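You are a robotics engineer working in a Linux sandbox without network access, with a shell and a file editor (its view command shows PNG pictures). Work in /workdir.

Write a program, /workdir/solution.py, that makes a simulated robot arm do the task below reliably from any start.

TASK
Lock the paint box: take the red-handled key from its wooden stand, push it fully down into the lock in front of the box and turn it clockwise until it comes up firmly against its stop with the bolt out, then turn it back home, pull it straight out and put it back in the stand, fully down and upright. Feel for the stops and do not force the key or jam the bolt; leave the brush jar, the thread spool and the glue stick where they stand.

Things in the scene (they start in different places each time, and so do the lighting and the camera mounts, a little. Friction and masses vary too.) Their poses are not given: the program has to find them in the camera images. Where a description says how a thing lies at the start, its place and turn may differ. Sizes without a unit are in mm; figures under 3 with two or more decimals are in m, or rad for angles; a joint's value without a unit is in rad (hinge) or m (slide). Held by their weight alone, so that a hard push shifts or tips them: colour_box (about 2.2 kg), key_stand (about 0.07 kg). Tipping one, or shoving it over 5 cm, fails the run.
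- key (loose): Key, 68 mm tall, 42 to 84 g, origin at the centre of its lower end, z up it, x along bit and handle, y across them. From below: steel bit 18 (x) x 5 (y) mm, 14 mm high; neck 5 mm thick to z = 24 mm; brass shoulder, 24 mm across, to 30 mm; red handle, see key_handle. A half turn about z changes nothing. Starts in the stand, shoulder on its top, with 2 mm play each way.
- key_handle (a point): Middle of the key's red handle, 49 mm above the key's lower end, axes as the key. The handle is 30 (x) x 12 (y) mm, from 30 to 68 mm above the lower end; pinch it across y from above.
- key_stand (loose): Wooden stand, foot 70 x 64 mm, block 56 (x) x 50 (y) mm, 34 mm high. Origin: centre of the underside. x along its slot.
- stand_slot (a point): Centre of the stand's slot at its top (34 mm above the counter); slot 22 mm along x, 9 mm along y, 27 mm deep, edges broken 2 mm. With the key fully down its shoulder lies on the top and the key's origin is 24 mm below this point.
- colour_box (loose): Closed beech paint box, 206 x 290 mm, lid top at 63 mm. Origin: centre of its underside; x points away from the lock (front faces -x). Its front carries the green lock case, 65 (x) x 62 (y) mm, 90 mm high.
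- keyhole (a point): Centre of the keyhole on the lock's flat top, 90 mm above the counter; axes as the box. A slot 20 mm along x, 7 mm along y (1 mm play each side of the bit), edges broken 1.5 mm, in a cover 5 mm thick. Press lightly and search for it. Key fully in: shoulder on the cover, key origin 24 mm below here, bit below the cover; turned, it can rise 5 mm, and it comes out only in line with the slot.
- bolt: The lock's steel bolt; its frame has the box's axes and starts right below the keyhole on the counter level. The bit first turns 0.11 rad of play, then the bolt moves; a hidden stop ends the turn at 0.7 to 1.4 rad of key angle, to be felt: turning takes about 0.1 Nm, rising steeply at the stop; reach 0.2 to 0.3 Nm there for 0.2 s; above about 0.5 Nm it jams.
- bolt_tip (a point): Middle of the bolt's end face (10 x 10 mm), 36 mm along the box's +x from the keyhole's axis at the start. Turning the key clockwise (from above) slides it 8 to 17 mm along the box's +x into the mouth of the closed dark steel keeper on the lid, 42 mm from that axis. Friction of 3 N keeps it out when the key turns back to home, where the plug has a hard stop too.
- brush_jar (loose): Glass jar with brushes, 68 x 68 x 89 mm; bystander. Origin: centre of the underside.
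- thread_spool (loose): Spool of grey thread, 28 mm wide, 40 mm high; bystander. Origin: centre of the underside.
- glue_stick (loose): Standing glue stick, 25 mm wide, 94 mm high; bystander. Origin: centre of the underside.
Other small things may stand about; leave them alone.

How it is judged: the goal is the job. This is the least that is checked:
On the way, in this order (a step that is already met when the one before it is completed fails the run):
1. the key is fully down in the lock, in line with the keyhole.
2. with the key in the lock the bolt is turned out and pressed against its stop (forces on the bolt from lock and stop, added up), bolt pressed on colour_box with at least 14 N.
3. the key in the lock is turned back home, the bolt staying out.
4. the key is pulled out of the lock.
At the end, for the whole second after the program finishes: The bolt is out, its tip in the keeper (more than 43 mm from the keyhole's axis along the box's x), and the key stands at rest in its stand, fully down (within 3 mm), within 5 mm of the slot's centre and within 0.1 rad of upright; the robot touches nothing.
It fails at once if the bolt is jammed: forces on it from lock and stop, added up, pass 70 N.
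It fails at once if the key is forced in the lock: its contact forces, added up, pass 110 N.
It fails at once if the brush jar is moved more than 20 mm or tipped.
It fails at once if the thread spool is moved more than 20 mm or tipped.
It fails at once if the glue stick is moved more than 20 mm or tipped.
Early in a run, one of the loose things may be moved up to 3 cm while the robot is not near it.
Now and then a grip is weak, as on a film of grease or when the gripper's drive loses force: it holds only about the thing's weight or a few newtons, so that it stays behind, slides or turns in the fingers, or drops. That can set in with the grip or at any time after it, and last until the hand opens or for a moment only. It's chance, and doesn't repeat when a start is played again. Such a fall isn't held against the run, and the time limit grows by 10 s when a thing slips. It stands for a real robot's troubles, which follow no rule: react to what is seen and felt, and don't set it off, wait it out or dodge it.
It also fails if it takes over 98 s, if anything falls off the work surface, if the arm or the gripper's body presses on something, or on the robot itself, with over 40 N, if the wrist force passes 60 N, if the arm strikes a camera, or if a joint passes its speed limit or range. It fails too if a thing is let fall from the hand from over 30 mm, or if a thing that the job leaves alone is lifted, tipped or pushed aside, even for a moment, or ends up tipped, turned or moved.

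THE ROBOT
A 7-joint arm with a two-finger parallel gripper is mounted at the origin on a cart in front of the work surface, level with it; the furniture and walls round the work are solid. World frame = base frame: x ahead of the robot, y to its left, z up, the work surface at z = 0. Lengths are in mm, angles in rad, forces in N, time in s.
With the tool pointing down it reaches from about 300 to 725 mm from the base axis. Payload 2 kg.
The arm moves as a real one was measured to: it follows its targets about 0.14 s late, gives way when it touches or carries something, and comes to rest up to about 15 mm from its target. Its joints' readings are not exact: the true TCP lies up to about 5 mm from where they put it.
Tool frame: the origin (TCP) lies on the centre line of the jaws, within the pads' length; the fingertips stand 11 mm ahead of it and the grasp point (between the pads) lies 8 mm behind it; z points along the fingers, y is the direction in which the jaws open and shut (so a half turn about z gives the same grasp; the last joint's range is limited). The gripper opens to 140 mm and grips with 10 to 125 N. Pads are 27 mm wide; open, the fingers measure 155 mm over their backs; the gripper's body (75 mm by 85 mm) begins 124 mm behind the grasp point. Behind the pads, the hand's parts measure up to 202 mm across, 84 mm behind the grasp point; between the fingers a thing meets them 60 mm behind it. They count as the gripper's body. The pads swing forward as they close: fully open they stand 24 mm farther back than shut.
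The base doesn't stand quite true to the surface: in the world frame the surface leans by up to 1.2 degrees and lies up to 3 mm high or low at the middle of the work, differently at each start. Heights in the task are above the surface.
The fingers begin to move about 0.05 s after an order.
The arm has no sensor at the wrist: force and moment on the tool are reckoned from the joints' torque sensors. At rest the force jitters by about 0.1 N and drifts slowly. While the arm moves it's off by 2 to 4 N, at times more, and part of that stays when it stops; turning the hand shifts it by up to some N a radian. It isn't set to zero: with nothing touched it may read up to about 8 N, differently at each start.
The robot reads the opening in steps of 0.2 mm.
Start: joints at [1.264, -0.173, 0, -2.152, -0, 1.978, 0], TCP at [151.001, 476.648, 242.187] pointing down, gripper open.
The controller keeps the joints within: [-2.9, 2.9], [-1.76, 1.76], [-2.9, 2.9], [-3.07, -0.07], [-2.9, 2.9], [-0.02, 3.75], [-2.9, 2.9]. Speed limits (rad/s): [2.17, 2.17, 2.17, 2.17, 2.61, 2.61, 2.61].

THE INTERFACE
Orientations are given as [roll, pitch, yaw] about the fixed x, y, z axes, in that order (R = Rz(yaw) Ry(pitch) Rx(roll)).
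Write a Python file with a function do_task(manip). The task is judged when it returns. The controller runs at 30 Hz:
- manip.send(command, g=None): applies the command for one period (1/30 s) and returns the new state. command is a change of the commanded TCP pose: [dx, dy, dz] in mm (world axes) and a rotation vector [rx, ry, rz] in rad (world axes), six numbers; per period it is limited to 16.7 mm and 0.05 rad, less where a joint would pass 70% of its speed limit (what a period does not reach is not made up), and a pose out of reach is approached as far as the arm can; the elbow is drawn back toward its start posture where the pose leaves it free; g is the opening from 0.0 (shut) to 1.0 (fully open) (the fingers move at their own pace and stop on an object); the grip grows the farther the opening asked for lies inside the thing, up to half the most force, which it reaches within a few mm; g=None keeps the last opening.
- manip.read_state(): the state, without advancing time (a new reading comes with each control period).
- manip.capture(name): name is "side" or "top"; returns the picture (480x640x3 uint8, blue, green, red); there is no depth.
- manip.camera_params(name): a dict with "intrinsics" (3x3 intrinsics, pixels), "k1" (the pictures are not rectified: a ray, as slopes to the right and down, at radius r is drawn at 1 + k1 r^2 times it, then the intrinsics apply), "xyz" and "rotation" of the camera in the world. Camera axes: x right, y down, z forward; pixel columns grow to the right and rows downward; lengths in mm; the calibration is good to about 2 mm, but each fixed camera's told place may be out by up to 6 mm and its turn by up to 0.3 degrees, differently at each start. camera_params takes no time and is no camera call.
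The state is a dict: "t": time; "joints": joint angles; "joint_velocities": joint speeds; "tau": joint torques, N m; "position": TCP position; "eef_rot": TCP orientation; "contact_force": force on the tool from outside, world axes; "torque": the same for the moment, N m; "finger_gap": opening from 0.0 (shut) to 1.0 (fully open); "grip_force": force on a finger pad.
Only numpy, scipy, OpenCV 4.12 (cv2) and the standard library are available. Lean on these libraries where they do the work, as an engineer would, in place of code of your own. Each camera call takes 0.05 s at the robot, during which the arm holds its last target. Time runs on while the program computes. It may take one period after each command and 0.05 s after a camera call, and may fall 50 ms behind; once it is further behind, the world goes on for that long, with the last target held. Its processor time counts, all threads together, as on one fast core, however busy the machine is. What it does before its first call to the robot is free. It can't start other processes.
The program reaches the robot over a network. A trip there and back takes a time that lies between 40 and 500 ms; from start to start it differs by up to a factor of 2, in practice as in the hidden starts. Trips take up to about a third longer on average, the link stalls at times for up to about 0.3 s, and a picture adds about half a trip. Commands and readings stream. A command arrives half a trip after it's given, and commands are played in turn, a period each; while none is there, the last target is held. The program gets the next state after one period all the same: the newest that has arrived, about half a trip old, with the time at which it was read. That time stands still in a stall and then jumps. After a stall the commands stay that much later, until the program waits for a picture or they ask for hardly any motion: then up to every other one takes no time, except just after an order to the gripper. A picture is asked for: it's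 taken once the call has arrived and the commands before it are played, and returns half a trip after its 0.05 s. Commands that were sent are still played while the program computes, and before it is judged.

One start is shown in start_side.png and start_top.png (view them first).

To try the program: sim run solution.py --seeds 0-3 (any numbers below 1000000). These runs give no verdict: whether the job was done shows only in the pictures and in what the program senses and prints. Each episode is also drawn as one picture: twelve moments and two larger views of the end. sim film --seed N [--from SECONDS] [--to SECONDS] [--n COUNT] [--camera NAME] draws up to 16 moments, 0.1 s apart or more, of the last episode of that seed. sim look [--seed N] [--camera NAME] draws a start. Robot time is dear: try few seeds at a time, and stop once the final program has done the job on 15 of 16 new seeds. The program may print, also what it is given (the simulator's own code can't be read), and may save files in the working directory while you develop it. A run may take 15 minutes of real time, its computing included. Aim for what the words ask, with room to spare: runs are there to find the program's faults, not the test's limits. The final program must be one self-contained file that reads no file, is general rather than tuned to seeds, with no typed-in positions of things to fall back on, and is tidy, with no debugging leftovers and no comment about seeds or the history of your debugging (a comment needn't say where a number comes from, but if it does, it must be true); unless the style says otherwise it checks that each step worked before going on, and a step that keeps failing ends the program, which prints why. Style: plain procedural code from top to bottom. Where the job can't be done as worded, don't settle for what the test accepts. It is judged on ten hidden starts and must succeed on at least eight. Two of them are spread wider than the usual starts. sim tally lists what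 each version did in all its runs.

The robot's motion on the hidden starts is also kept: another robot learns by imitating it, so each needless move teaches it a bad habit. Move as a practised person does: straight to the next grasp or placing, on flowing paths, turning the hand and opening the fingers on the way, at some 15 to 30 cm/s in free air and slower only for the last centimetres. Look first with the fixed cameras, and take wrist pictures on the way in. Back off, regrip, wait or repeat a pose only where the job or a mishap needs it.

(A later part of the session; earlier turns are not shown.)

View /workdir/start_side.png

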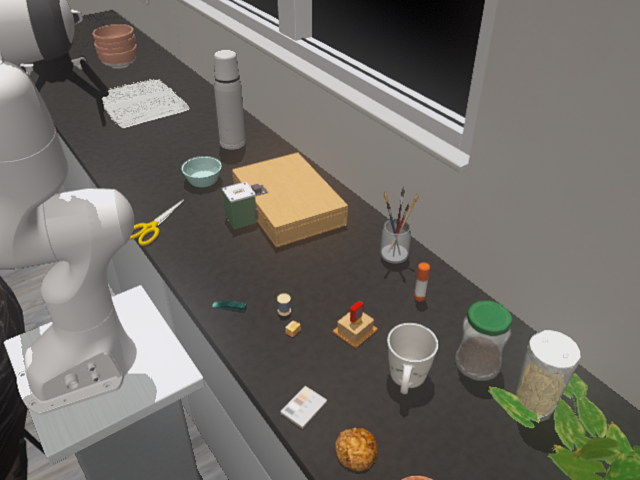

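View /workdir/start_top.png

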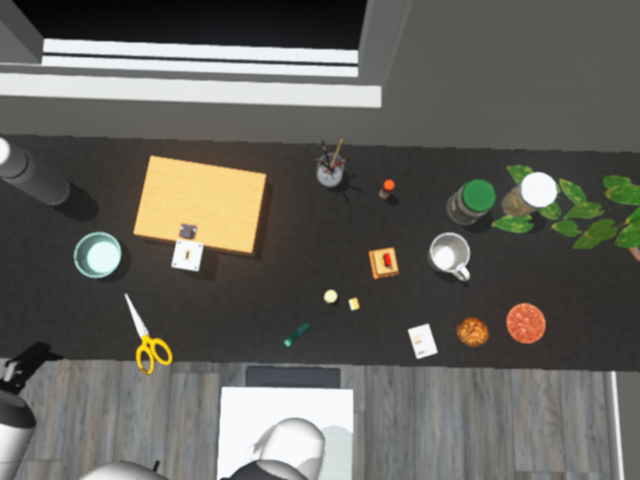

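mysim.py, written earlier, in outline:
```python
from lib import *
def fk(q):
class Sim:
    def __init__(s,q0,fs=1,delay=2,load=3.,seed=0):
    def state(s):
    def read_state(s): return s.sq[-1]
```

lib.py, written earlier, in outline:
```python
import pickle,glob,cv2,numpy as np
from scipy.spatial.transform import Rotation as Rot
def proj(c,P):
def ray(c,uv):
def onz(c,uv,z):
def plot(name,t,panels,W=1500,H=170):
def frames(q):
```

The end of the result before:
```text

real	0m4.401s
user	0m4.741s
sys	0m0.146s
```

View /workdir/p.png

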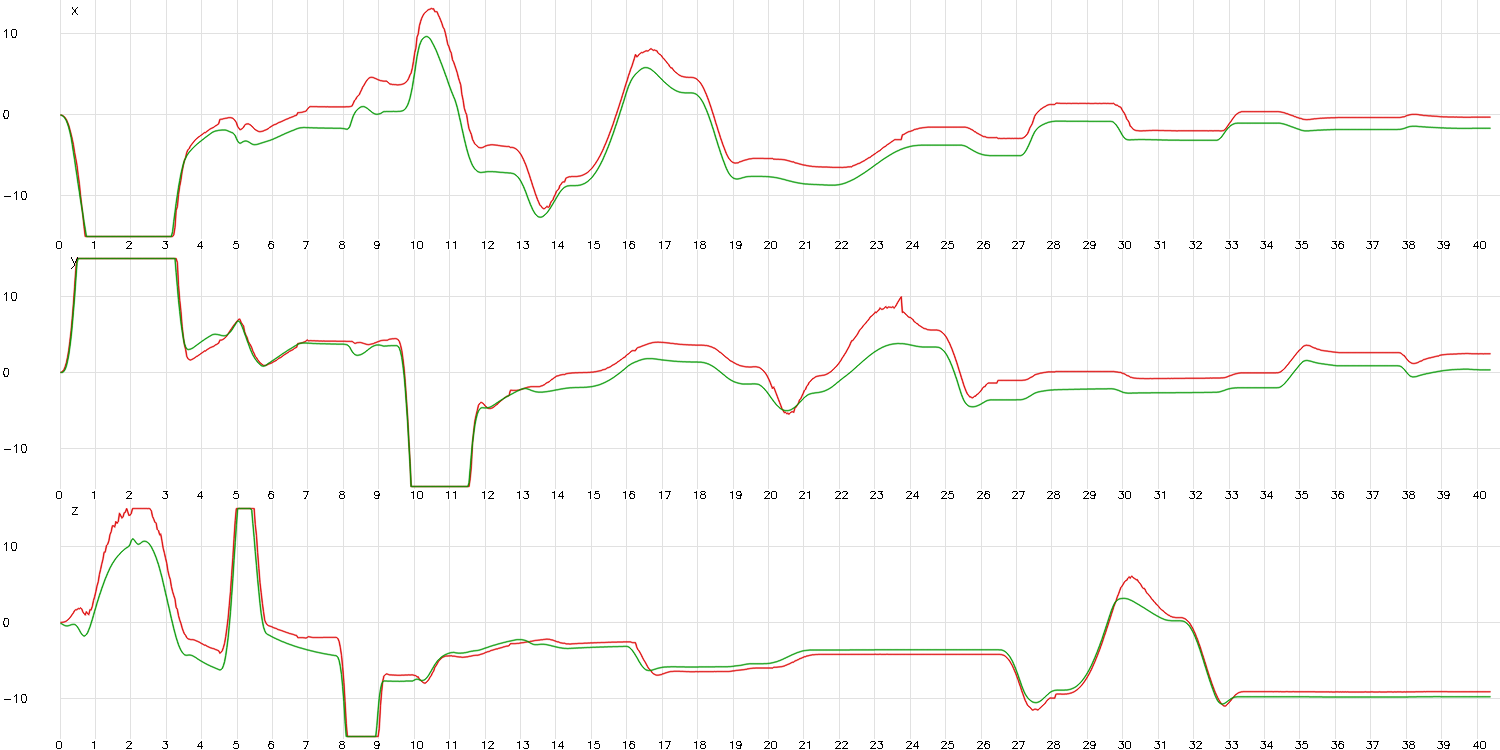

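```bash
cd /workdir; cat > tune.py <<'E'
from mysim import *
import itertools,sys
from multiprocessing import Pool
FR=np.array([1.15,1.2,.6,.97,.55,.36,.39])
def run(par,fs,delay,load,seed,trace=False):
    comp,lat,dl,kh,ki,kp,LAG=par
    rng=np.random.default_rng(seed)
    m=Sim(np.array([1.264,-.173,0,-2.152,0,1.978,0]),fs,delay,load);s=m.read_state()
    ref=np.r_[s['position'],1.264];hist=[ref.copy()]*20;h=np.zeros(7);bias=np.zeros(6);sent=np.zeros(6);L=[]
    f=FR*comp*np.array([lat,1,lat,1,1,1,1])
    def step(r):
        nonlocal s,h,bias,sent
        d=r-hist[-1];hist.append(r);o=hist[-1-LAG]
        e=np.r_[(o[:3]-s['position'])/1e3,(Rot.from_euler('xyz',[np.pi,0,o[3]])*Rot.from_euler('xyz',s['eef_rot']).inv()).as_rotvec()]
        F=frames(s['joints']);J=jac(s['joints'],s['position']/1e3);Jf=jac(s['joints'],F[-1][:3,3]+.107*F[-1][:3,2])
        K=np.diag(KQ)+Jf.T@np.diag(KX)@Jf;dd=np.r_[d[:3]/1e3,0,0,d[3]]
        sp=np.linalg.norm(r[:3]-hist[-1-LAG-2][:3])/(LAG+2)*30+abs(r[3]-o[3])/LAG*30*100;gate=1/(1+(sp/60)**2)
        h=np.clip(h+np.linalg.pinv(J)@(dd+gate*kh*e/30)/dl,-1,1);bias=bias+gate*ki*e/30
        off=J@np.linalg.solve(K,f*h)+bias+kp*gate*e
        c=dd+off-sent;sent=off;c[:3]*=1e3;s=m.send(c);L.append(np.r_[s['position']-hist[-1-LAG][:3],e[3:]*100]);return s
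    def go(p,T,hold=0):
        a=hist[-1];N=int(T*30)
        for i in range(1,N+1+hold):
            u=min(1,i/N);step(a+(p-a)*u**3*(10-15*u+6*u*u))
    E=[]
    K0=np.array([rng.uniform(420,580),rng.uniform(-280,-120),120,rng.uniform(-.4,.4)]);H=np.array([rng.uniform(400,520),rng.uniform(50,250),165,rng.uniform(-.2,.2)])
    go(K0,3.5,5);p=K0+[*rng.normal(0,4,2),-52,0];go(p,.9,10);E.append(np.linalg.norm(s['position']-p[:3]))
    go(p+[0,0,100,0],.8);go(H,2,8);p=H+[*rng.normal(0,2.5,2),-12,0];go(p,.6)
    for i in range(18): step(hist[-1]-[0,0,.7,0])
    E.append(np.linalg.norm(s['position'][:2]-p[:2]))
    n=len(L)
    for k in range(3):
        a=rng.uniform(0,6.3);p=hist[-1]+[4*np.cos(a),4*np.sin(a),0,0];go(p,.7,12);E.append(np.linalg.norm(s['position'][:2]-p[:2]))
    go(hist[-1],1.5);E.append(np.linalg.norm(s['position'][:2]-p[:2]))
    return (np.array(L),E) if trace else E
CASES=[(1,3,2.5,0),(.8,2,2,1),(1.2,4,3,2),(1,5,1,3),(.9,3,3.5,4),(1.1,2,2,5)]
def ev(par): return par,np.sqrt(np.mean(np.square([run(par,*c) for c in CASES]),0))
if __name__=='__main__':
    np.set_printoptions(precision=2,suppress=True)
    ps=[(0,1,.003,0,3,0,7),(0,1,.003,0,3,.7,7)]+[(c,l,dl,kh,ki,kp,7) for c,l in((.9,.5),) for dl,kh in((.002,2),(.002,5),(.005,5)) for ki in(1.,2.5) for kp in (0,.5)]
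    for p,e in Pool(4).imap(ev,ps): print(p,e)
E
time OMP_NUM_THREADS=1 python3 tune.py
```

```text
(0, 1, 0.003, 0, 3, 0, 7) [5.06 3.88 1.96 1.51 1.6  0.72]
(0, 1, 0.003, 0, 3, 0.7, 7) [6.17 0.97 1.33 1.04 0.99 0.59]
(0.9, 0.5, 0.002, 2, 1.0, 0, 7) [4.45 1.28 0.67 1.17 0.74 0.68]
(0.9, 0.5, 0.002, 2, 1.0, 0.5, 7) [5.35 0.96 1.03 0.99 0.75 0.64]
(0.9, 0.5, 0.002, 2, 2.5, 0, 7) [4.04 1.05 1.26 1.33 0.97 0.63]
(0.9, 0.5, 0.002, 2, 2.5, 0.5, 7) [5.7  1.43 0.94 1.05 0.8  0.56]
(0.9, 0.5, 0.002, 5, 1.0, 0, 7) [4.12 0.94 0.93 1.41 0.9  0.43]
(0.9, 0.5, 0.002, 5, 1.0, 0.5, 7) [4.8  1.36 0.9  1.36 0.95 0.46]
(0.9, 0.5, 0.002, 5, 2.5, 0, 7) [4.1  1.23 1.75 1.67 1.65 1.28]
(0.9, 0.5, 0.002, 5, 2.5, 0.5, 7) [5.56 1.29 1.98 1.21 0.91 0.44]
(0.9, 0.5, 0.005, 5, 1.0, 0, 7) [4.54 1.44 0.73 1.09 0.78 0.71]
(0.9, 0.5, 0.005, 5, 1.0, 0.5, 7) [5.4  1.02 1.17 0.84 0.81 0.63]
(0.9, 0.5, 0.005, 5, 2.5, 0, 7) [4.12 1.64 1.34 1.52 1.27 0.81]
(0.9, 0.5, 0.005, 5, 2.5, 0.5, 7) [5.84 1.48 1.66 1.08 0.75 0.48]

real	0m40.101s
user	2m17.795s
sys	0m0.098s
```

```bash
cd /workdir; cat > t2.py <<'E'
from tune import *
P=[]
for c in (CASES[0],CASES[2],CASES[1]):
  for par in ((.9,.5,.003,3,1.5,.3,7),):
    L,E=run(par,*c,trace=True);P+=[(str(c),L[:,:3].clip(-8,8)),('rot',L[:,3:].clip(-3,3))];print(E)
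plot('p.png',np.arange(len(L))/30,P,H=200)
E
python3 t2.py
```

View /workdir/p.png

```text
[np.float64(4.794067663285752), np.float64(0.8450829299375374), np.float64(0.17165503291635292), np.float64(0.2728309132114524), np.float64(0.01849235504455405), np.float64(0.1737739211663214)]
[np.float64(5.458345590368332), np.float64(1.1632813856264508), np.float64(1.8807436067427337), np.float64(1.8878150830051026), np.float64(1.7796012716676024), np.float64(1.3004488000783803)]
[np.float64(2.9162955148045087), np.float64(0.4009171597162502), np.float64(0.21085998848352125), np.float64(0.6384684155494802), np.float64(0.023844974375862284), np.float64(0.14709543191894156)]
```

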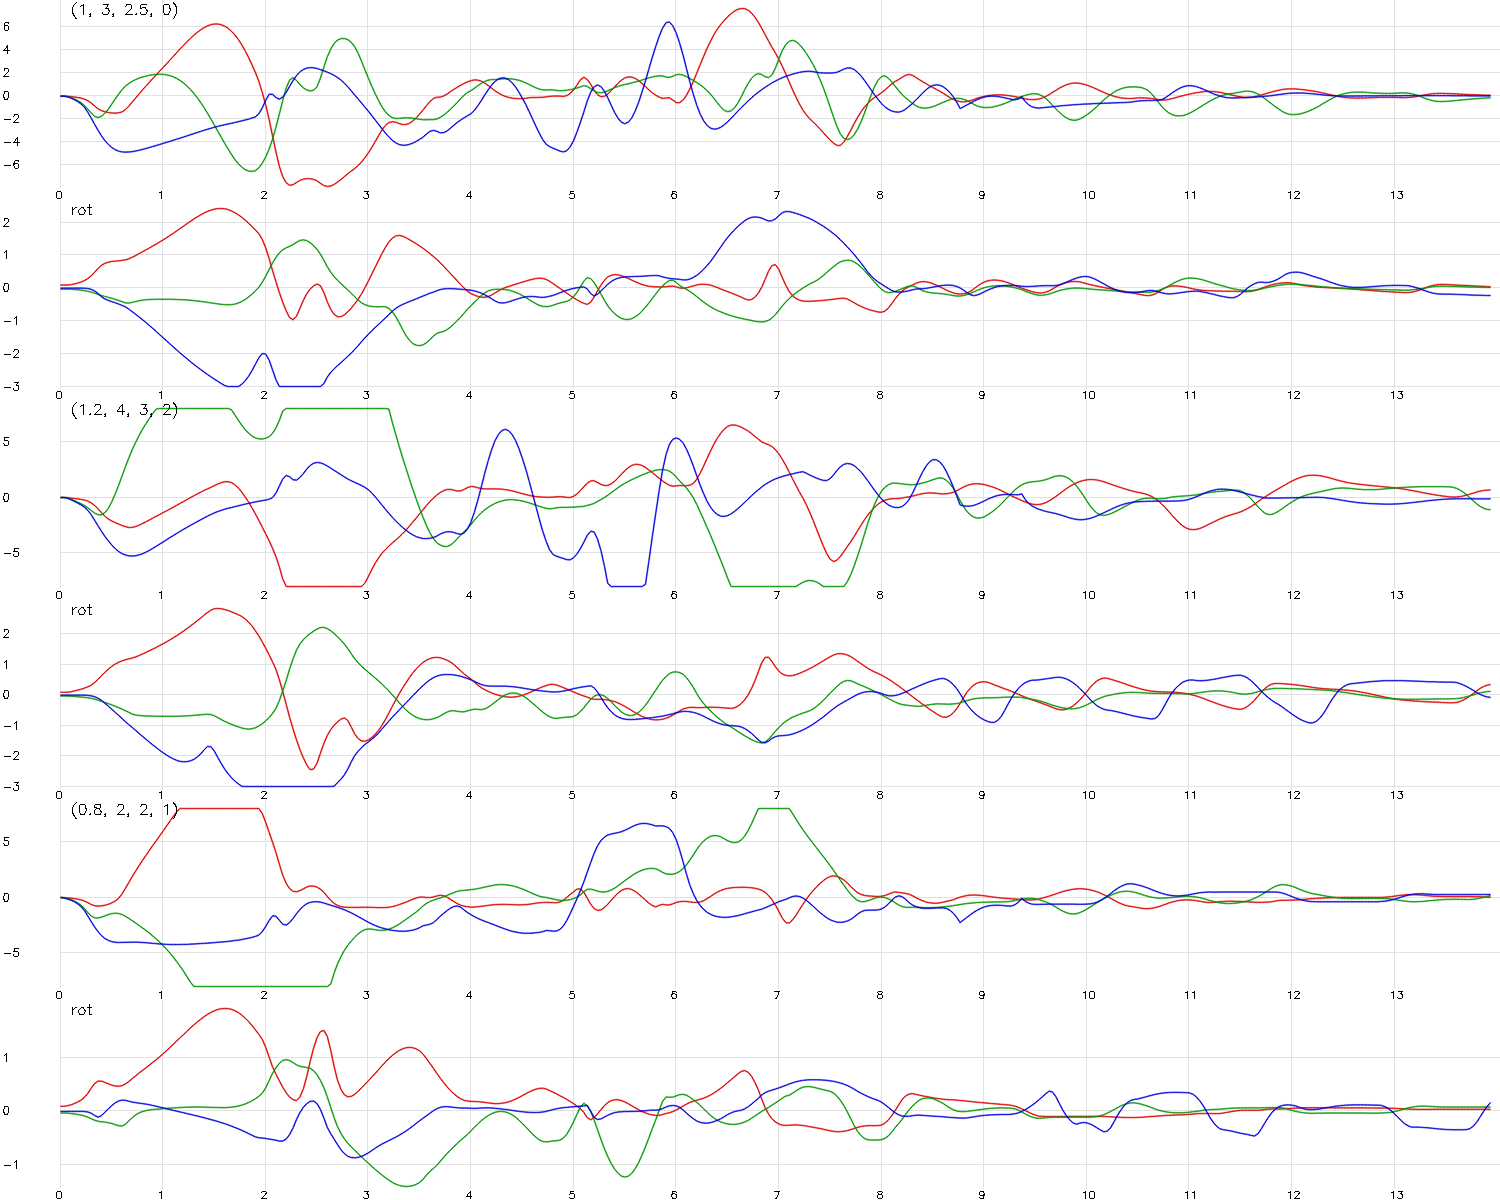

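```bash
cd /workdir; cat > solution.py <<'E'
"""Lock the paint box with the red-handled key and put the key back in its stand.

Lengths are in mm. A hand pose is [x, y, z, yaw, pitch], pitch being about the line in which the
jaws shut. The pose of a thing is [x, y, z, yaw].
"""
import cv2
import numpy as np
from scipy.ndimage import map_coordinates
from scipy.optimize import least_squares
from scipy.spatial.transform import Rotation

DT = 1 / 30
UP = np.array([0, 0, 1.0, 0, 0])

# The things
TOP = {"stand": 34.0, "lock": 90.0}   # height of each slot's mouth
DEPTH = 24.0                          # how far the key goes into either
GRIP = 56.0                           # the TCP's height above the key's lower end
OPEN, SHUT = 0.3, 0.0

# The arm: Denavit-Hartenberg rows (a, d, alpha), its springs and its joints' friction
LINKS = [(0, 333, 0), (0, 0, -np.pi / 2), (0, 316, np.pi / 2), (82.5, 0, np.pi / 2),
         (-82.5, 384, -np.pi / 2), (0, 0, np.pi / 2), (88, 0, np.pi / 2)]
FLANGE, TOOL = 107.0, 340.0
JOINT_SPRING = np.diag([40, 30, 50, 25, 35, 25, 10.0])
FLANGE_SPRING = np.diag([4e-4, 4e-4, 4e-4, 15, 15, 15])
FRICTION = np.array([0.6, 1.1, 0.35, 0.9, 0.5, 0.33, 0.35])
LAG = 7                               # periods from a command to the reading that shows it

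# The unknowns of the Kalman filter that ties the cameras, the counter and the arm together
CAMERA_ERROR = {"top": slice(0, 6), "side": slice(6, 12)}
COUNTER, JOINT_ERROR = slice(12, 15), slice(15, 22)
SLOT = {"stand": slice(22, 24), "lock": slice(24, 26)}
IN_HAND = slice(26, 28)
SPREAD = np.r_[[3.5] * 3, [0.003] * 3, [3.5] * 3, [0.003] * 3, 1.8, 0.011, 0.011, [0.0022] * 7, [1e3] * 6]

arm = {}      # the robot, its last state and the path follower's memory
scene = {}    # the cameras and what is known of the things


class Failure(Exception):
    """A step that keeps failing."""


# ---------------------------------------------------------------- geometry

def block(size_x, size_y, low, high, y=0.0):
    """The corners of an upright block."""
    return np.array([[sx * size_x / 2, y + sy * size_y / 2, z] for z in (low, high)
                     for sx, sy in ((1, 1), (-1, 1), (-1, -1), (1, -1))])


def turn_of(yaw, pitch=0.0):
    return Rotation.from_euler("yz", [pitch, yaw]).as_matrix()


def place(points, pose):
    c, s = np.cos(pose[3]), np.sin(pose[3])
    return points @ np.array([[c, s, 0], [-s, c, 0], [0, 0, 1]]) + pose[:3]


def half_turn(yaw):
    """The same line as yaw, pointing away from the robot."""
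    return (yaw + np.pi / 2) % np.pi - np.pi / 2


def project(cam, points):
    local = (points - cam["xyz"]) @ cam["R"]
    slope = local[..., :2] / local[..., 2:]
    slope = slope * (1 + cam["k1"] * (slope ** 2).sum(-1, keepdims=True))
    return slope * np.diag(cam["intrinsics"])[:2] + cam["intrinsics"][:2, 2]


def back_project(cam, pixels, height):
    pixels = np.asarray(pixels, float)
    slope = cv2.undistortPoints(pixels.reshape(-1, 1, 2), cam["intrinsics"], np.array([cam["k1"], 0, 0, 0]))
    rays = np.c_[slope.reshape(-1, 2), np.ones(len(slope))] @ cam["R"].T
    points = cam["xyz"] + rays * (height - cam["xyz"][2]) / rays[:, 2:]
    return points.reshape(*pixels.shape[:-1], 3)


def across_ray(cam, point):
    """Two unit vectors square to the camera's line of sight to the point: right and up."""
    ray = (point - cam["xyz"]) / np.linalg.norm(point - cam["xyz"])
    right = np.cross(cam["R"][:, 1], ray)
    right /= np.linalg.norm(right)
    return np.array([right, np.cross(right, ray)])


def jacobians(joints):
    """The arm's Jacobians at the flange and at the TCP."""
    frame, axes, origins = np.eye(4), [], []
    for (a, d, alpha), angle in zip(LINKS, joints):
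        ca, sa, c, s = np.cos(alpha), np.sin(alpha), np.cos(angle), np.sin(angle)
        frame = frame @ [[c, -s, 0, a], [s * ca, c * ca, -sa, -sa * d], [s * sa, c * sa, ca, ca * d], [0, 0, 0, 1]]
        axes.append(frame[:3, 2])
        origins.append(frame[:3, 3])
    axes, origins = np.array(axes), np.array(origins)
    return [np.c_[np.cross(axes, origins[-1] + reach * axes[-1] - origins), axes].T for reach in (FLANGE, TOOL)]


# ---------------------------------------------------------------- pictures

def redness(image):
    """High on the key's handle, about zero on grey things and on wood."""
    return image.astype(np.float32) @ np.float32([0.67, -1.67, 1.0])


def blobs(mask):
    """The pixels (u, v) of each connected patch of the mask, largest first."""
    _, labels, stats, _ = cv2.connectedComponentsWithStats(mask.astype(np.uint8))
    for index in 1 + np.argsort(-stats[1:, cv2.CC_STAT_AREA]):
        yield cv2.findNonZero((labels == index).astype(np.uint8)).reshape(-1, 2)


def long_axis(points):
    """Centre and direction of the long side of the smallest rectangle round the points."""
    centre, (a, b), angle = cv2.minAreaRect(points[:, :2].astype(np.float32))
    return np.array(centre), half_turn(np.radians(angle) + (np.pi / 2 if b > a else 0))


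def sample(feature, pixels):
    return map_coordinates(feature, [pixels[..., 1], pixels[..., 0]], order=1, mode="nearest")


def outline(cam, parts, pose, open_top):
    """Points on the silhouettes of convex parts, with their outward normals in the picture."""
    points, normals = [], []
    for part in parts:
        pixels = project(cam, place(part, pose))
        hull = cv2.convexHull(pixels.astype(np.float32), returnPoints=False).ravel()
        for a, b in zip(hull, np.roll(hull, -1)):
            du, dv = pixels[b] - pixels[a]
            length = np.hypot(du, dv)
            if length > 4 and not (open_top and min(a, b) >= 4):
                share = np.linspace(1.5 / length, 1 - 1.5 / length, int(min(length - 1, 24)))[:, None]
                points.append(part[a] + share * (part[b] - part[a]))
                normals += [[dv / length, -du / length]] * len(share)
    return np.vstack(points), np.array(normals)


def fit_outline(feature, cam, parts, pose, search, contrast, turn=True, open_top=False):
    """Slide and turn the parts, at their height, onto a shape that is bright in the feature picture.

    Returns the pose and the share of the outline that lies on an edge.
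    """
    pose = np.array(pose, float)
    feature = feature.astype(np.float32)
    points, normals = outline(cam, parts, pose, open_top)
    shifts = np.mgrid[-search:search + 1, -search:search + 1].reshape(2, -1).T
    pixels = project(cam, place(points[::2], pose)) + shifts[:, None]
    step = sample(feature, pixels - normals[::2]) - sample(feature, pixels + normals[::2])
    best = shifts[np.argmax(step.clip(-contrast, 5 * contrast).sum(1))]
    pose[:3] = back_project(cam, project(cam, pose[:3]) + best, pose[2])
    along = np.arange(-3.5, 3.6, 0.25)
    middle = along[2:-2]
    for reach in (2.0, 1.5, 1.0):
        pixels = project(cam, place(points, pose))
        profile = sample(feature, pixels[:, None] + along[:, None] * normals[:, None])
        fall = profile[:, :-4] - profile[:, 4:]
        peak = np.argmax(fall * (np.abs(middle) <= reach), 1)
        height = fall[np.arange(len(fall)), peak]
        weight = (fall - 0.4 * height[:, None]).clip(1e-9) * (np.abs(middle - middle[peak, None]) <= 1.25)
        edges = pixels + normals * ((weight * middle).sum(1) / weight.sum(1))[:, None]

        def misfit(x):
            model = project(cam, place(points, pose + [x[0], x[1], 0, x[2] * turn]))
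            return np.r_[(((model - edges) * normals).sum(1) + x[3])[height > contrast], 0.01 * x[:3], x[3]]

        fit = least_squares(misfit, np.zeros(4), loss="soft_l1", f_scale=0.25, x_scale=[1, 1, 0.03, 0.4], ftol=1e-2)
        pose += [fit.x[0], fit.x[1], 0, fit.x[2] * turn]
    return pose, np.sum(np.abs(fit.fun[:-4]) < 0.7) / len(points)


def draw_handle(cam, origin, turn, corner, size, finger):
    """How much of each pixel of a square patch the handle's side, end and top cover."""
    fine = 8
    canvas = np.zeros((size * fine, size * fine, 3), np.uint8)
    near_x, near_y = np.sign((cam["xyz"] - origin) @ turn)[:2]
    red = block(27.5, 10.4, 32.2, 65.8)     # the red that shows: the edges are rounded
    inlay = block(20, 0, 36.7, 61, 5.2 * near_y)
    faces = [(red, (255, 0, 0)), (red[red[:, 0] * near_x > 0], (0, 255, 0)), (red[4:], (0, 0, 255)), (inlay, 0)]
    faces = [(origin + points @ turn.T, colour) for points, colour in faces]
    for points, colour in faces + ([] if finger is None else [(finger, 0)]):
        pixels = (project(cam, points) - corner + 0.5) * fine - 0.5
        cv2.fillConvexPoly(canvas, cv2.convexHull(np.int32(pixels * 16)), colour, cv2.LINE_8, 4)
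    small = cv2.resize(canvas, (size, size), interpolation=cv2.INTER_AREA).astype(np.float32) / 255
    return cv2.GaussianBlur(small, (5, 5), 0.55).reshape(-1, 3)


def fit_handle(image, origin, yaw, pitch, search, finger=None, loose=()):
    """Fit the key's red handle in a side picture, partly behind a finger if one is given.

    loose names the angles that may differ from those given. Returns the key's origin as the
    camera has it, its yaw and pitch, and the share of the red that the fit explains.
    """
    cam, size = scene["side"], 28
    to_middle = np.array([0, 0, 45.0])
    middle = origin + turn_of(yaw, pitch) @ to_middle
    corner = np.round(project(cam, middle)).astype(int) - size // 2
    side = size + 2 * search
    window = cv2.getRectSubPix(image, (side, side), tuple(corner + (size - 1) / 2)).astype(np.float32)
    red = redness(window).clip(0)
    orange = (red > 40) & (window[..., 1] - window[..., 0] > 0.15 * window[..., 2])
    usable = 1 - cv2.dilate(cv2.erode(orange.astype(np.uint8), np.ones((3, 3))), np.ones((5, 5)))
    template = draw_handle(cam, origin, turn_of(yaw, pitch), corner, size, finger).sum(1).reshape(size, size)
    u, v = cv2.minMaxLoc(cv2.matchTemplate(red.clip(0, 110) * usable, template, cv2.TM_CCOEFF))[3]
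    red, usable = red[v:v + size, u:u + size].ravel(), usable[v:v + size, u:u + size].ravel()
    shift = np.array([u, v]) - search
    axes = across_ray(cam, middle)
    jump = back_project(cam, project(cam, middle) + shift, middle[2]) - middle
    jump = jump @ axes.T @ axes
    free = np.flatnonzero([1, 1, "yaw" in loose, "pitch" in loose, finger is not None, finger is not None])

    def unpack(values):
        x = np.zeros(6)
        x[free] = values
        angles = yaw + 0.06 * x[2], pitch + 0.06 * x[3]
        return middle + jump + x[:2] @ axes - turn_of(*angles) @ to_middle, angles, x[4:] @ axes

    def misfit(values):
        at, angles, finger_shift = unpack(values)
        cover = None if finger is None else finger + jump + finger_shift
        faces = draw_handle(cam, at, turn_of(*angles), corner + shift, size, cover) * usable[:, None]
        level = np.linalg.solve(faces.T @ faces + 0.5 * np.eye(3), faces.T @ red + 0.5 * 110)
        return np.r_[faces @ level - red * usable, 2 * values]

    def slopes(values):
        return np.column_stack([misfit(values + d) - misfit(values - d) for d in 0.5 * np.eye(len(values))])

    fit = least_squares(misfit, np.zeros(len(free)), slopes, loss="soft_l1", f_scale=20, ftol=5e-3, max_nfev=12)
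    at, angles, _ = unpack(fit.x)
    return at, *angles, 1 - np.sum(fit.fun ** 2) / (np.sum((red * usable) ** 2) + 1)


def fit_plate(image, name, pose, search, turn=False):
    """The lock's white top, which has the keyhole at its centre."""
    return fit_outline(image[..., 0], scene[name], [block(66, 64, 0, 0)[:4]], pose, search, 15, turn)


def fit_stand(image, pose, search):
    """The pale top of the stand's block in a top picture."""
    return fit_outline(image[..., 0], scene["top"], [block(56, 50, 0, 0)[:4]], pose, search, 8)


def find_lock(top):
    """The keyhole's pose in a top picture, found by way of the box's lid."""
    cam = scene["top"]
    blue, green, red = cv2.split(top.astype(np.float32))
    lid = next(blobs((red - blue > 0.25 * red + 15) & (green > 0.68 * red) & (red > green)), [])
    if len(lid) < 3000:
        raise Failure("the paint box is not in sight")
    centre, along = long_axis(back_project(cam, cv2.convexHull(lid).reshape(-1, 2), 63))
    box, _ = fit_outline(green, cam, [block(206, 290, 0, 0)[:4]], [*centre, 63, half_turn(along + np.pi / 2)], 3, 15)
    lock, quality = fit_plate(top, "top", [*place(np.array([-135, 0, 27]), box), box[3]], 7)
    if quality < 0.5:
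        raise Failure("the lock is not in sight")
    return lock


def find_stand(top):
    """The slot's pose in a top picture: the red patch that has the stand's top round it."""
    cam, fits = scene["top"], []
    for pixels, _ in zip(blobs((redness(top) > 70) & (top[..., 1] < 0.4 * top[..., 2])), range(8)):
        if 15 < len(pixels) < 250:
            centre, yaw = long_axis(back_project(cam, pixels, 62))
            fits += [fit_stand(top, [*centre, TOP["stand"], yaw + off], 3) for off in (-0.25, 0, 0.25)]
    pose, quality = max(fits, key=lambda fit: fit[1], default=(None, 0))
    if quality < 0.6:
        raise Failure("the key and its stand are not in sight")
    return fit_stand(top, pose, 1)[0]


# ---------------------------------------------------------------- estimation
# A point is a pair (matrix, vector): its true place is matrix @ unknowns + vector.

def value(point):
    return point[0] @ scene["x"] + point[1]


def observe(rows, values, sigma):
    gain = scene["P"] @ rows.T @ np.linalg.inv(rows @ scene["P"] @ rows.T + np.diag(np.square(sigma)))
    scene["x"] = scene["x"] + gain @ (values - rows @ scene["x"])
    scene["P"] = scene["P"] - gain @ rows @ scene["P"]


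def loosen(unknowns, sigma):
    scene["P"][unknowns, unknowns] += np.eye(2) * sigma ** 2


def slot_point(holder, rise=0.0):
    matrix = np.zeros((3, len(SPREAD)))
    matrix[:2, SLOT[holder]] = np.eye(2)
    matrix[2, COUNTER] = np.r_[1, scene["x"][SLOT[holder]] - scene["middle"]]
    return matrix, np.array([0, 0, TOP[holder] + rise])


def tcp_point():
    matrix = np.zeros((3, len(SPREAD)))
    matrix[:, JOINT_ERROR] = jacobians(arm["state"]["joints"])[1][:3]
    return matrix, arm["state"]["position"]


def held_key_point():
    """The lower end of the key in the hand; it lies midway between the pads."""
    matrix, vector = tcp_point()
    matrix[:, IN_HAND] = turn_of(*hand()[3:])[:, [0, 2]]
    return matrix, vector


def as_seen(name, point):
    """The point as it appears to a camera whose told place and turn are out."""
    matrix = point[0].copy()
    matrix[:, CAMERA_ERROR[name]] = np.c_[np.eye(3), np.cross(np.eye(3), value(point) - scene[name]["xyz"]).T]
    return matrix, point[1]


def surprise(name, point, seen):
    """How far from where it was expected a camera shows the point."""
    return np.linalg.norm(across_ray(scene[name], seen) @ (seen - value(as_seen(name, point))))


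def sight(name, point, seen, sigma):
    matrix, vector = as_seen(name, point)
    axes = across_ray(scene[name], seen)
    observe(axes @ matrix, axes @ (seen - vector), [sigma, sigma])


def sight_slot(name, holder, seen, sigma, rise=0.0):
    """Take in a view of a slot, which may have been moved since the last one."""
    if surprise(name, slot_point(holder, rise), seen) > 1.2 + sigma:
        loosen(SLOT[holder], 30)
    sight(name, slot_point(holder, rise), seen, sigma)


def grasp_pose(holder):
    """The hand pose, as the arm reads it, for pinching the key that stands in the holder."""
    error = tcp_point()[0] @ scene["x"]
    return np.r_[value(slot_point(holder, GRIP - DEPTH)) - error, scene["yaw"][holder], 0]


def mouth_pose(holder):
    """The hand pose, as the arm reads it, that has the held key upright on the slot's mouth."""
    error = tcp_point()[0] @ scene["x"]
    angles = scene["yaw"][holder], -scene["tilt"]
    offset = turn_of(*angles)[:, [0, 2]] @ scene["x"][IN_HAND]
    return np.r_[value(slot_point(holder)) - error - offset, angles]


# ---------------------------------------------------------------- looking

def survey():
    """Find the stand and the lock in both cameras."""
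    top, side = arm["manip"].capture("top"), arm["manip"].capture("side")
    found = {"stand": find_stand(top), "lock": find_lock(top)}
    scene.update(x=np.zeros(len(SPREAD)), P=np.diag(SPREAD ** 2), tilt=0.0, yaw={},
                 middle=(found["stand"][:2] + found["lock"][:2]) / 2)
    for holder, pose in found.items():
        scene["x"][SLOT[holder]] = pose[:2]
        scene["yaw"][holder] = pose[3]
        sight("top", slot_point(holder), pose[:3], 0.6)
    plate, quality = fit_plate(side, "side", found["lock"], 10)
    if quality > 0.5:
        sight("side", slot_point("lock"), plate[:3], 0.4)
    key, _, _, quality = fit_handle(side, found["stand"][:3] - [0, 0, DEPTH], found["stand"][3], 0, 10)
    if quality > 0.6:
        sight("side", slot_point("stand", -DEPTH), key, 0.8)
    print("survey", found, plate, key, quality, scene["x"].round(3))


def picture(name):
    """A picture with the state that goes with it."""
    image = arm["manip"].capture(name)
    arm["state"] = arm["manip"].read_state()
    arm["path"] = [arm["path"][-1]] * (LAG + 1)
    return image


def look_at_lock(side):
    expected = value(as_seen("side", slot_point("lock")))
    plate, quality = fit_plate(side, "side", [*expected, scene["yaw"]["lock"]], 14, turn=True)
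    off = surprise("side", slot_point("lock"), plate[:3])
    print("  plate", round(off, 2), round(quality, 2), round(plate[3] - scene["yaw"]["lock"], 3))
    if quality > 0.5 and off > 2:
        sight_slot("side", "lock", plate[:3], 0.4)
        if abs(plate[3] - scene["yaw"]["lock"]) > 0.03:
            scene["yaw"]["lock"] = plate[3]


def look_at_fingers(side):
    """The open fingers show where the side camera has the hand."""
    half = 70 * arm["state"]["finger_gap"]
    fingers = [block(27, 6.5, -10, 25, sign * (half + 3.25)) for sign in (1, -1)]
    darkness = -np.log(side.max(2).astype(np.float32) + 5)
    expected = np.r_[value(as_seen("side", tcp_point())), hand()[3]]
    pose, quality = fit_outline(darkness, scene["side"], fingers, expected, 7, 0.12, turn=False, open_top=True)
    print("  fingers", (across_ray(scene["side"], pose[:3]) @ (pose - expected)[:3]).round(2), round(quality, 2))
    if quality > 0.45:
        sight("side", tcp_point(), pose[:3], 0.8)


def look_at_standing_key(side, holder):
    """Whether the key stands in the holder; its place and turn are taken in."""
    expected = value(as_seen("side", slot_point(holder, -DEPTH)))
    key, yaw, _, quality = fit_handle(side, expected, scene["yaw"][holder], 0, 15, loose=["yaw"])
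    print("  standing", round(surprise("side", slot_point(holder, -DEPTH), key), 2), round(yaw - scene["yaw"][holder], 3), round(quality, 2))
    if quality < 0.6:
        return False
    if holder == "stand" and surprise("side", slot_point(holder, -DEPTH), key) > 2:
        sight_slot("side", holder, key, 0.8, -DEPTH)
        scene["yaw"][holder] = yaw
    return True


def look_at_held_key(side):
    """Where the key sits in the fingers; returns how far it has shifted there."""
    pose = hand()
    turn = turn_of(*pose[3:])
    tcp = value(as_seen("side", tcp_point()))
    near = np.sign((scene["side"]["xyz"] - tcp) @ turn[:, 1])
    finger = tcp + block(27, 6.5, -11, 60, near * 8.5) @ turn.T
    expected = value(as_seen("side", held_key_point()))
    key, _, pitch, quality = fit_handle(side, expected, pose[3], pose[4] + scene["tilt"], 8, finger, ["pitch"])
    p1 = pitch - pose[4]
    if abs(pitch - pose[4] - scene["tilt"]) < 0.1:
        key, _, pitch, quality = fit_handle(side, expected, pose[3], pose[4] + scene["tilt"], 8, finger)
    shift = surprise("side", held_key_point(), key)
    print("  held", (across_ray(scene["side"], key) @ (key - expected)).round(2), round(p1, 3), round(quality, 2))
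    if quality > 0.5:
        scene["tilt"] = pitch - pose[4]
        loosen(IN_HAND, 20 if shift > 5 else 0.4)
        sight("side", held_key_point(), key, 0.5)
    return shift


# ---------------------------------------------------------------- moving

def hand():
    """The hand's pose as the arm reads it."""
    _, pitch, yaw = arm["state"]["eef_rot"]
    wanted = arm["path"][-1][3]
    return np.r_[arm["state"]["position"], wanted + (yaw - wanted + np.pi) % (2 * np.pi) - np.pi, pitch]


def gap():
    return 140 * arm["state"]["finger_gap"]


def attitude(pose):
    return Rotation.from_euler("xyz", [np.pi, pose[4], pose[3]])


def step(change=0.0, opening=None, steer=1.0, push=0.0):
    """Move the wanted pose by change and send one command.

    The joints stick, so the command leads the wanted pose: by what their friction takes in the
    way each has to go, and by feedback on the reading. steer weights that feedback per axis.
    push shifts the command directly, for pressing on things.
    """
    state, path = arm["state"], arm["path"]
    due, last, pose = path[-LAG], path[-1], path[-1] + change
    arm["path"] = path[1:] + [pose]
    advance = np.r_[(pose - last)[:3], (attitude(pose) * attitude(last).inv()).as_rotvec()]
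    error = np.r_[due[:3] - state["position"],
                  (attitude(due) * Rotation.from_euler("xyz", state["eef_rot"]).inv()).as_rotvec()]
    speed = np.linalg.norm((pose - path[0]) * [1, 1, 1, 100, 200]) / ((LAG + 1) * DT)
    error *= steer * (not stalled()) / (1 + (speed / 60) ** 2)
    at_flange, at_tcp = jacobians(state["joints"])
    spring = JOINT_SPRING + at_flange.T @ FLANGE_SPRING @ at_flange
    arm["rub"] = np.clip(arm["rub"] + np.linalg.pinv(at_tcp) @ (advance + 3 * DT * error) / 0.003, -1, 1)
    arm["trim"] = arm["trim"] + 1.5 * DT * error + push
    lead = at_tcp @ np.linalg.solve(spring, FRICTION * arm["rub"]) + arm["trim"] + 0.3 * error
    position, rotation = pose[:3] + lead[:3], Rotation.from_rotvec(lead[3:]) * attitude(pose)
    command = np.r_[position - arm["sent"][0], (rotation * arm["sent"][1].inv()).as_rotvec()]
    arm["sent"] = position, rotation
    arm["state"] = arm["manip"].send(command, opening)
    arm["stale"] = arm["stale"] + 1 if arm["state"]["t"] == state["t"] else 0


def stalled():
    return arm["stale"] > 1


def adopt_hand_pose():
    """Make the pose the hand has the wanted one, leaving the command as it is."""
    pose, last = hand(), arm["path"][-1]
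    pose[4] = last[4]
    arm["trim"] = arm["trim"] + np.r_[(last - pose)[:3], 0, 0, (last - pose)[3]]
    arm["path"] = [pose] * (LAG + 1)


def glide(legs, opening=None, steer=1.0, until=None):
    """Flow through legs of (pose, speed), each starting as the one before slows down.

    Returns False if until() cut the move short.
    """
    changes, start, begin = np.zeros((1000, 5)), arm["path"][-1], 0
    for pose, speed in legs:
        length = np.linalg.norm((pose - start) * [1, 1, 1, 200, 300])
        ramp = int(np.clip(1.5 * np.sqrt(length), 9, 18))
        profile = np.convolve(np.ones(int(length / speed / DT) + 1), np.hanning(ramp + 2)[1:-1])
        changes[begin:begin + len(profile)] += np.outer(profile / profile.sum(), pose - start)
        start, end = pose, begin + len(profile)
        begin = end - int(0.7 * ramp)
    for change in changes[:end]:
        step(change, opening, steer)
        if until and until():
            return False
    return True


def force_up():
    return arm["state"]["contact_force"][2] - arm["tare"]


def press(force, speed, change=0.0, steer=0.0):
    """One period of going down at up to speed until the hand presses with force."""
    rate = 0 if stalled() else np.clip(6 * (force_up() - force), -speed, 25)
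    step(change, steer=steer, push=np.array([0, 0, rate * DT, 0, 0, 0]))


# ---------------------------------------------------------------- the job

SIDEWAYS = np.array([1, 1, 0, 1, 1, 1.0])


def pinch(holder):
    """Come down on the key in the holder and shut the fingers on its handle."""
    glide([(grasp_pose(holder), 70)], OPEN)
    for _ in range(4):
        step()
    for count in range(40):
        step(opening=SHUT, steer=float(gap() > 20))
        if count > 8 and arm["state"]["grip_force"] > 40:
            break
    scene["x"][IN_HAND], scene["tilt"] = (0, -GRIP), 0.0
    scene["P"][IN_HAND], scene["P"][:, IN_HAND] = 0, 0
    loosen(IN_HAND, 30)
    key, slot = held_key_point(), slot_point(holder, -DEPTH)
    axes = turn_of(hand()[3])[:, [0, 2]].T
    observe(axes @ (key[0] - slot[0]), axes @ (slot[1] - key[1]), [1.0, 0.7])
    print("pinch", arm["state"]["t"], (hand() - grasp_pose(holder)).round(2), scene["x"][IN_HAND], gap(), arm["state"]["grip_force"])
    return 6 < gap() < 16


def lower_into(holder):
    """Lower the key from above the slot until it meets something; returns how deep it got."""
    mouth = mouth_pose(holder)
    glide([(mouth + 6 * UP, 40)])
    arm["tare"] = arm["state"]["contact_force"][2]
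    for _ in range(90):
        inside = hand()[2] < mouth[2] - 6
        step(-UP * DT * (35 if inside else 20) * (not stalled()), steer=SIDEWAYS * (force_up() < 2 and not inside))
        if force_up() > 4:
            break
    print("  met", (hand() - mouth).round(2))
    return seat(mouth)


def seat(mouth):
    """Press the key down until it rests; returns how deep it is."""
    heights = []
    while len(heights) < 90 and (len(heights) < 8 or heights[-8] - heights[-1] > 0.3):
        press(7, 30)
        if not stalled():
            heights.append(hand()[2])
    adopt_hand_pose()
    print("  seat", arm["state"]["t"], (hand() - mouth).round(2), force_up())
    return mouth[2] - hand()[2]


def search(holder):
    """Slide the key, pressed lightly on the holder's top, until it drops into the slot."""
    key, slot = held_key_point(), slot_point(holder)
    observe((key[0] - slot[0])[2:], (slot[1] - key[1])[2:], [0.6])
    look_at_held_key(picture("side"))
    mouth, level = mouth_pose(holder), hand()[2]
    print("  search", (mouth - hand()).round(2))
    angle = np.arange(0, 6 * np.pi, 0.1)
    spiral = angle[:, None] * 0.45 * np.c_[0.7 * np.cos(angle), np.sin(angle)] @ turn_of(mouth[3])[:2, :2].T
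    for target in mouth[:2] + spiral:
        while True:
            way = np.r_[target - arm["path"][-1][:2], 0, 0, 0]
            if np.linalg.norm(way) < 0.3:
                break
            press(4.5, 20, way * 9 * DT / np.linalg.norm(way) * (not stalled()), SIDEWAYS)
            if hand()[2] < level - 2.5:
                adopt_hand_pose()
                return seat(mouth)
    return 0.0


def insert(holder):
    depth = lower_into(holder)
    if depth < 10:
        depth = search(holder)
    look_at_held_key(picture("side"))
    print("insert", holder, arm["state"]["t"], depth, (value(held_key_point()) - value(slot_point(holder, -DEPTH))).round(2))
    return depth > 17


def carry(source, holder):
    """Draw the key straight out of the source and bring it above the holder."""
    start, above = arm["path"][-1], mouth_pose(holder) + 18 * UP
    height = max(start[2] + 50, above[2], TOP["lock"] + GRIP + 22)
    lifted, over = start.copy(), above.copy()
    lifted[2] = over[2] = height
    glide([(lifted, 90), (over, 260), (above, 150)])
    for _ in range(3):
        step()
    side = picture("side")
    if holder == "lock":
        look_at_lock(side)
    look_at_held_key(side)


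def twist():
    return arm["state"]["torque"][2]


def turn_key():
    home = arm["path"][-1][3]
    for _ in range(6):
        press(3, 20)
    recent = []
    for count in range(600):
        angle = home - hand()[3]
        step(np.array([0, 0, 0, -DT * min(0.3 if angle < 0.5 else 0.1, 0.03 * count + 0.03) * (not stalled()), 0]), steer=0)
        recent.append(twist())
        if angle > 0.55 and np.mean(recent[-2:]) - np.median(recent[-40:-8]) > 0.1 or angle > 1.5:
            break
    print("stop", arm["state"]["t"], angle, twist())
    for _ in range(30):
        step(steer=0)
    back = arm["path"][-1].copy()
    back[3] = home - 0.15
    glide([(back, 130)], steer=0)
    recent = []
    for count in range(150):
        step(np.array([0, 0, 0, 0.08 * DT * (not stalled()), 0]), steer=0)
        recent.append(twist())
        if count > 15 and np.median(recent[8:-5]) - np.mean(recent[-2:]) > 0.1:
            break
    print("home", arm["state"]["t"], hand()[3] - scene["yaw"]["lock"])
    back[3] = home
    glide([(back, 130)], steer=0)


def do_task(manip):
    np.set_printoptions(suppress=True, linewidth=200, precision=3)
    state = manip.read_state()
    pose = np.r_[state["position"], state["eef_rot"][2], 0]
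    arm.update(manip=manip, state=state, path=[pose] * (LAG + 1), sent=(pose[:3], attitude(pose)),
               rub=np.zeros(7), trim=np.array([0, 0, 3.0, 0, 0, 0]), stale=0, tare=0.0)
    for name in ("top", "side"):
        params = manip.camera_params(name)
        scene[name] = dict(params, R=Rotation.from_euler("xyz", params["rotation"]).as_matrix())
    survey()
    glide([(grasp_pose("stand") + 65 * UP, 290)], OPEN)
    side = picture("side")
    look_at_lock(side)
    look_at_standing_key(side, "stand")
    look_at_fingers(side)
    pinch("stand")
    carry("stand", "lock")
    if not insert("lock"):
        return
    turn_key()
    top = picture("top")
    pose, quality = fit_stand(top, [*value(as_seen("top", slot_point("stand"))), scene["yaw"]["stand"]], 14)
    print("stand", pose[:3] - value(as_seen("top", slot_point("stand"))), pose[3] - scene["yaw"]["stand"], quality)
    loosen(SLOT["stand"], 10)
    sight("top", slot_point("stand"), pose[:3], 0.4)
    scene["yaw"]["stand"] = pose[3]
    carry("lock", "stand")
    insert("stand")
    for _ in range(10):
        step(opening=OPEN, steer=0)
    glide([(arm["path"][-1] + 70 * UP, 150)])
E
cat > wrap.txt <<'E'

_inner = do_task
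class _M:
    def __init__(s,m): s.m=m;s.log=[];s.pics=[]
    def send(s,c,g=None):
        st=s.m.send(c,g);s.log.append((arm["path"][-1].copy(),np.array(c),g,st));return st
    def read_state(s): return s.m.read_state()
    def capture(s,n):
        im=s.m.capture(n);s.pics.append((n,im,s.m.read_state()));return im
    def camera_params(s,n): return s.m.camera_params(n)
def do_task(manip):
    import pickle
    m=_M(manip)
    try: _inner(m)
    finally:
        tag="%d"%abs(manip.camera_params("side")["xyz"][0]*1000)
        print("LOG",tag)
        pickle.dump((m.log,m.pics,{n:manip.camera_params(n) for n in("top","side")}),open("/workdir/data/r%s.pkl"%tag,"wb"))
E
cat > off.py <<'E'
from lib import D
import solution as S,numpy as np,time
from scipy.spatial.transform import Rotation
np.set_printoptions(suppress=True,linewidth=220,precision=2)
class M:
    def capture(s,n): return d[n]
for d in D:
    S.arm['manip']=M()
    for n in('top','side'): S.scene[n]=dict(d[n+'_p'],R=Rotation.from_euler('xyz',d[n+'_p']['rotation']).as_matrix())
    t=time.time();S.survey();print(time.time()-t)
E
OMP_NUM_THREADS=1 python3 off.py
```

```text
survey {'stand': array([ 491.96, -268.09,   34.  ,    0.22]), 'lock': array([476.33, 127.48,  90.  ,  -0.2 ])} [468.71 130.27  90.    -0.2 ] [ 485.27 -265.      7.76] 0.9824848488448189 [   1.68   -0.44   -0.01   -0.     -0.     -0.     -1.68    0.44   -0.13    0.      0.      0.     -0.04   -0.      0.      0.      0.      0.      0.      0.      0.      0.    488.16 -267.18  472.38  128.35    0.
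    0.  ]
0.11262917518615723
survey {'stand': array([ 583.42, -222.04,   34.  ,   -0.08]), 'lock': array([492.73, 100.81,  90.  ,   0.18])} [497.04  85.79  90.     0.18] [ 591.39 -234.22    6.5 ] 0.9813867297366192 [  -1.15    2.79   -1.16    0.      0.     -0.      1.15   -2.79   -0.47   -0.     -0.     -0.     -0.43   -0.      0.      0.      0.      0.      0.      0.      0.      0.    587.5  -229.3   495.95   94.37    0.
    0.  ]
0.09611845016479492
survey {'stand': array([ 431.86, -106.43,   34.  ,   -0.44]), 'lock': array([487.23, 249.61,  90.  ,  -0.16])} [487.79 263.26  90.    -0.16] [ 429.07 -102.05   12.51] 0.9652964439800457 [   0.75   -0.69   -0.63   -0.     -0.     -0.     -0.75    0.69    1.66    0.     -0.      0.      0.27    0.      0.01    0.      0.      0.      0.      0.      0.      0.    430.58 -104.83  485.31  251.12    0.
    0.  ]
0.12020707130432129
survey {'stand': array([ 506.85, -267.93,   34.  ,   -0.34]), 'lock': array([468.97, 175.51,  90.  ,   0.04])} [467.81 169.79  90.     0.04] [ 506.12 -268.44    9.08] 0.9750983082446183 [  -0.23   -0.14    0.99   -0.     -0.      0.      0.23    0.14   -1.38   -0.      0.     -0.     -0.1     0.     -0.01    0.      0.      0.      0.      0.      0.      0.    506.18 -267.05  469.44  175.94    0.
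    0.  ]
0.12128353118896484
survey {'stand': array([ 426.76, -232.47,   34.  ,   -0.32]), 'lock': array([483.  , 106.27,  90.  ,  -0.17])} [485.17 105.26  90.    -0.17] [ 432.32 -233.85   12.09] 0.97281465940891 [  -1.06    0.34   -0.49    0.      0.     -0.      1.06   -0.34    0.66   -0.     -0.      0.      0.04   -0.     -0.01    0.      0.      0.      0.      0.      0.      0.    430.66 -233.62  485.47  105.7     0.
    0.  ]
0.09218955039978027
survey {'stand': array([ 524.68, -281.6 ,   34.  ,   -0.46]), 'lock': array([450.42, 169.44,  90.  ,  -0.09])} [451.2  179.96  90.    -0.09] [ 524.7  -281.6    10.01] 0.9669974216644633 [   0.8     0.5    -1.87    0.     -0.     -0.     -0.8    -0.5     2.45    0.     -0.      0.      0.15   -0.      0.01    0.      0.      0.      0.      0.      0.      0.    525.09 -283.99  448.65  167.81    0.
    0.  ]
0.0752403736114502
survey {'stand': array([ 488.17, -233.38,   34.  ,   -0.16]), 'lock': array([495.2 , 153.04,  90.  ,  -0.05])} [503.11 164.    90.    -0.05] [ 491.45 -228.42   15.87] 0.975383109381911 [  -1.03   -1.37    0.22   -0.      0.      0.      1.03    1.37    1.36    0.     -0.     -0.      0.42   -0.     -0.      0.      0.      0.      0.      0.      0.      0.    490.16 -229.83  497.61  156.32    0.
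    0.  ]
0.06756114959716797
survey {'stand': array([ 479.96, -184.77,   34.  ,    0.32]), 'lock': array([436.94, 199.01,  90.  ,  -0.11])} [433.81 207.68  90.    -0.11] [ 475.07 -181.52    9.55] 0.9776883477159302 [   1.29   -0.46   -0.4    -0.     -0.      0.     -1.29    0.46    0.82    0.      0.      0.      0.11   -0.      0.01    0.      0.      0.      0.      0.      0.      0.    477.35 -183.97  433.91  199.77    0.
    0.  ]
0.09502744674682617
survey {'stand': array([ 422.58, -272.01,   34.  ,   -0.12]), 'lock': array([406.54, 181.06,  90.  ,   0.11])} [406.23 171.69  90.     0.11] [ 424.39 -275.27    8.68] 0.9692737784900558 [  -0.49    0.66    0.41    0.      0.      0.      0.49   -0.66   -1.22   -0.      0.     -0.     -0.21    0.     -0.01    0.      0.      0.      0.      0.      0.      0.    423.46 -273.21  407.75  179.75    0.
    0.  ]
0.09481382369995117
survey {'stand': array([ 416.71, -208.53,   34.  ,    0.42]), 'lock': array([519.39, 187.61,  90.  ,   0.11])} [502.87 186.59  90.     0.11] [ 405.73 -203.44    8.16] 0.9803199224260538 [   2.35   -0.96    0.63   -0.     -0.     -0.     -2.35    0.96   -0.96   -0.      0.      0.     -0.09   -0.     -0.01    0.      0.      0.      0.      0.      0.      0.    411.47 -206.07  513.6   190.02    0.
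    0.  ]
0.07213592529296875
survey {'stand': array([ 432.17, -174.3 ,   34.  ,    0.34]), 'lock': array([464.66,  55.39,  90.  ,  -0.14])} [464.59  65.76  90.    -0.14] [ 430.08 -168.25   13.85] 0.9790043068313632 [   0.39   -1.43   -0.01   -0.     -0.     -0.     -0.39    1.43    1.25    0.     -0.      0.      0.33   -0.     -0.      0.      0.      0.      0.      0.      0.      0.    431.38 -170.89  463.71   58.72    0.
    0.  ]
0.0974421501159668
survey {'stand': array([ 445.62, -231.75,   34.  ,   -0.37]), 'lock': array([414.93,  72.33,  90.  ,  -0.19])} [423.59  75.51  90.    -0.19] [ 454.7  -230.84   16.4 ] 0.967118460938187 [  -1.99   -0.36   -0.5    -0.      0.     -0.      1.99    0.36    1.53   -0.     -0.      0.      0.27    0.     -0.01    0.      0.      0.      0.      0.      0.      0.    451.29 -230.78  419.82   73.3     0.
    0.  ]
0.11902213096618652
survey {'stand': array([ 410.22, -180.86,   34.  ,   -0.39]), 'lock': array([452.12, 164.83,  90.  ,  -0.13])} [442.77 161.58  90.    -0.13] [ 406.7  -178.39   10.08] 0.9737829108253327 [   0.76   -0.47    0.3    -0.     -0.     -0.     -0.76    0.47   -0.56   -0.      0.      0.     -0.07   -0.     -0.01    0.      0.      0.      0.      0.      0.      0.    409.27 -179.61  450.26  166.27    0.
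    0.  ]
0.08587312698364258
survey {'stand': array([ 473.15, -121.2 ,   34.  ,   -0.49]), 'lock': array([478.79, 122.25,  90.  ,  -0.1 ])} [471.89 121.89  90.    -0.1 ] [ 468.99 -119.86    8.71] 0.9731484238343521 [   1.13   -0.06   -0.23    0.     -0.     -0.     -1.13    0.06   -0.09   -0.      0.      0.     -0.09   -0.     -0.      0.      0.      0.      0.      0.      0.      0.    471.25 -121.22  476.24  122.44    0.
    0.  ]
0.07598328590393066
```

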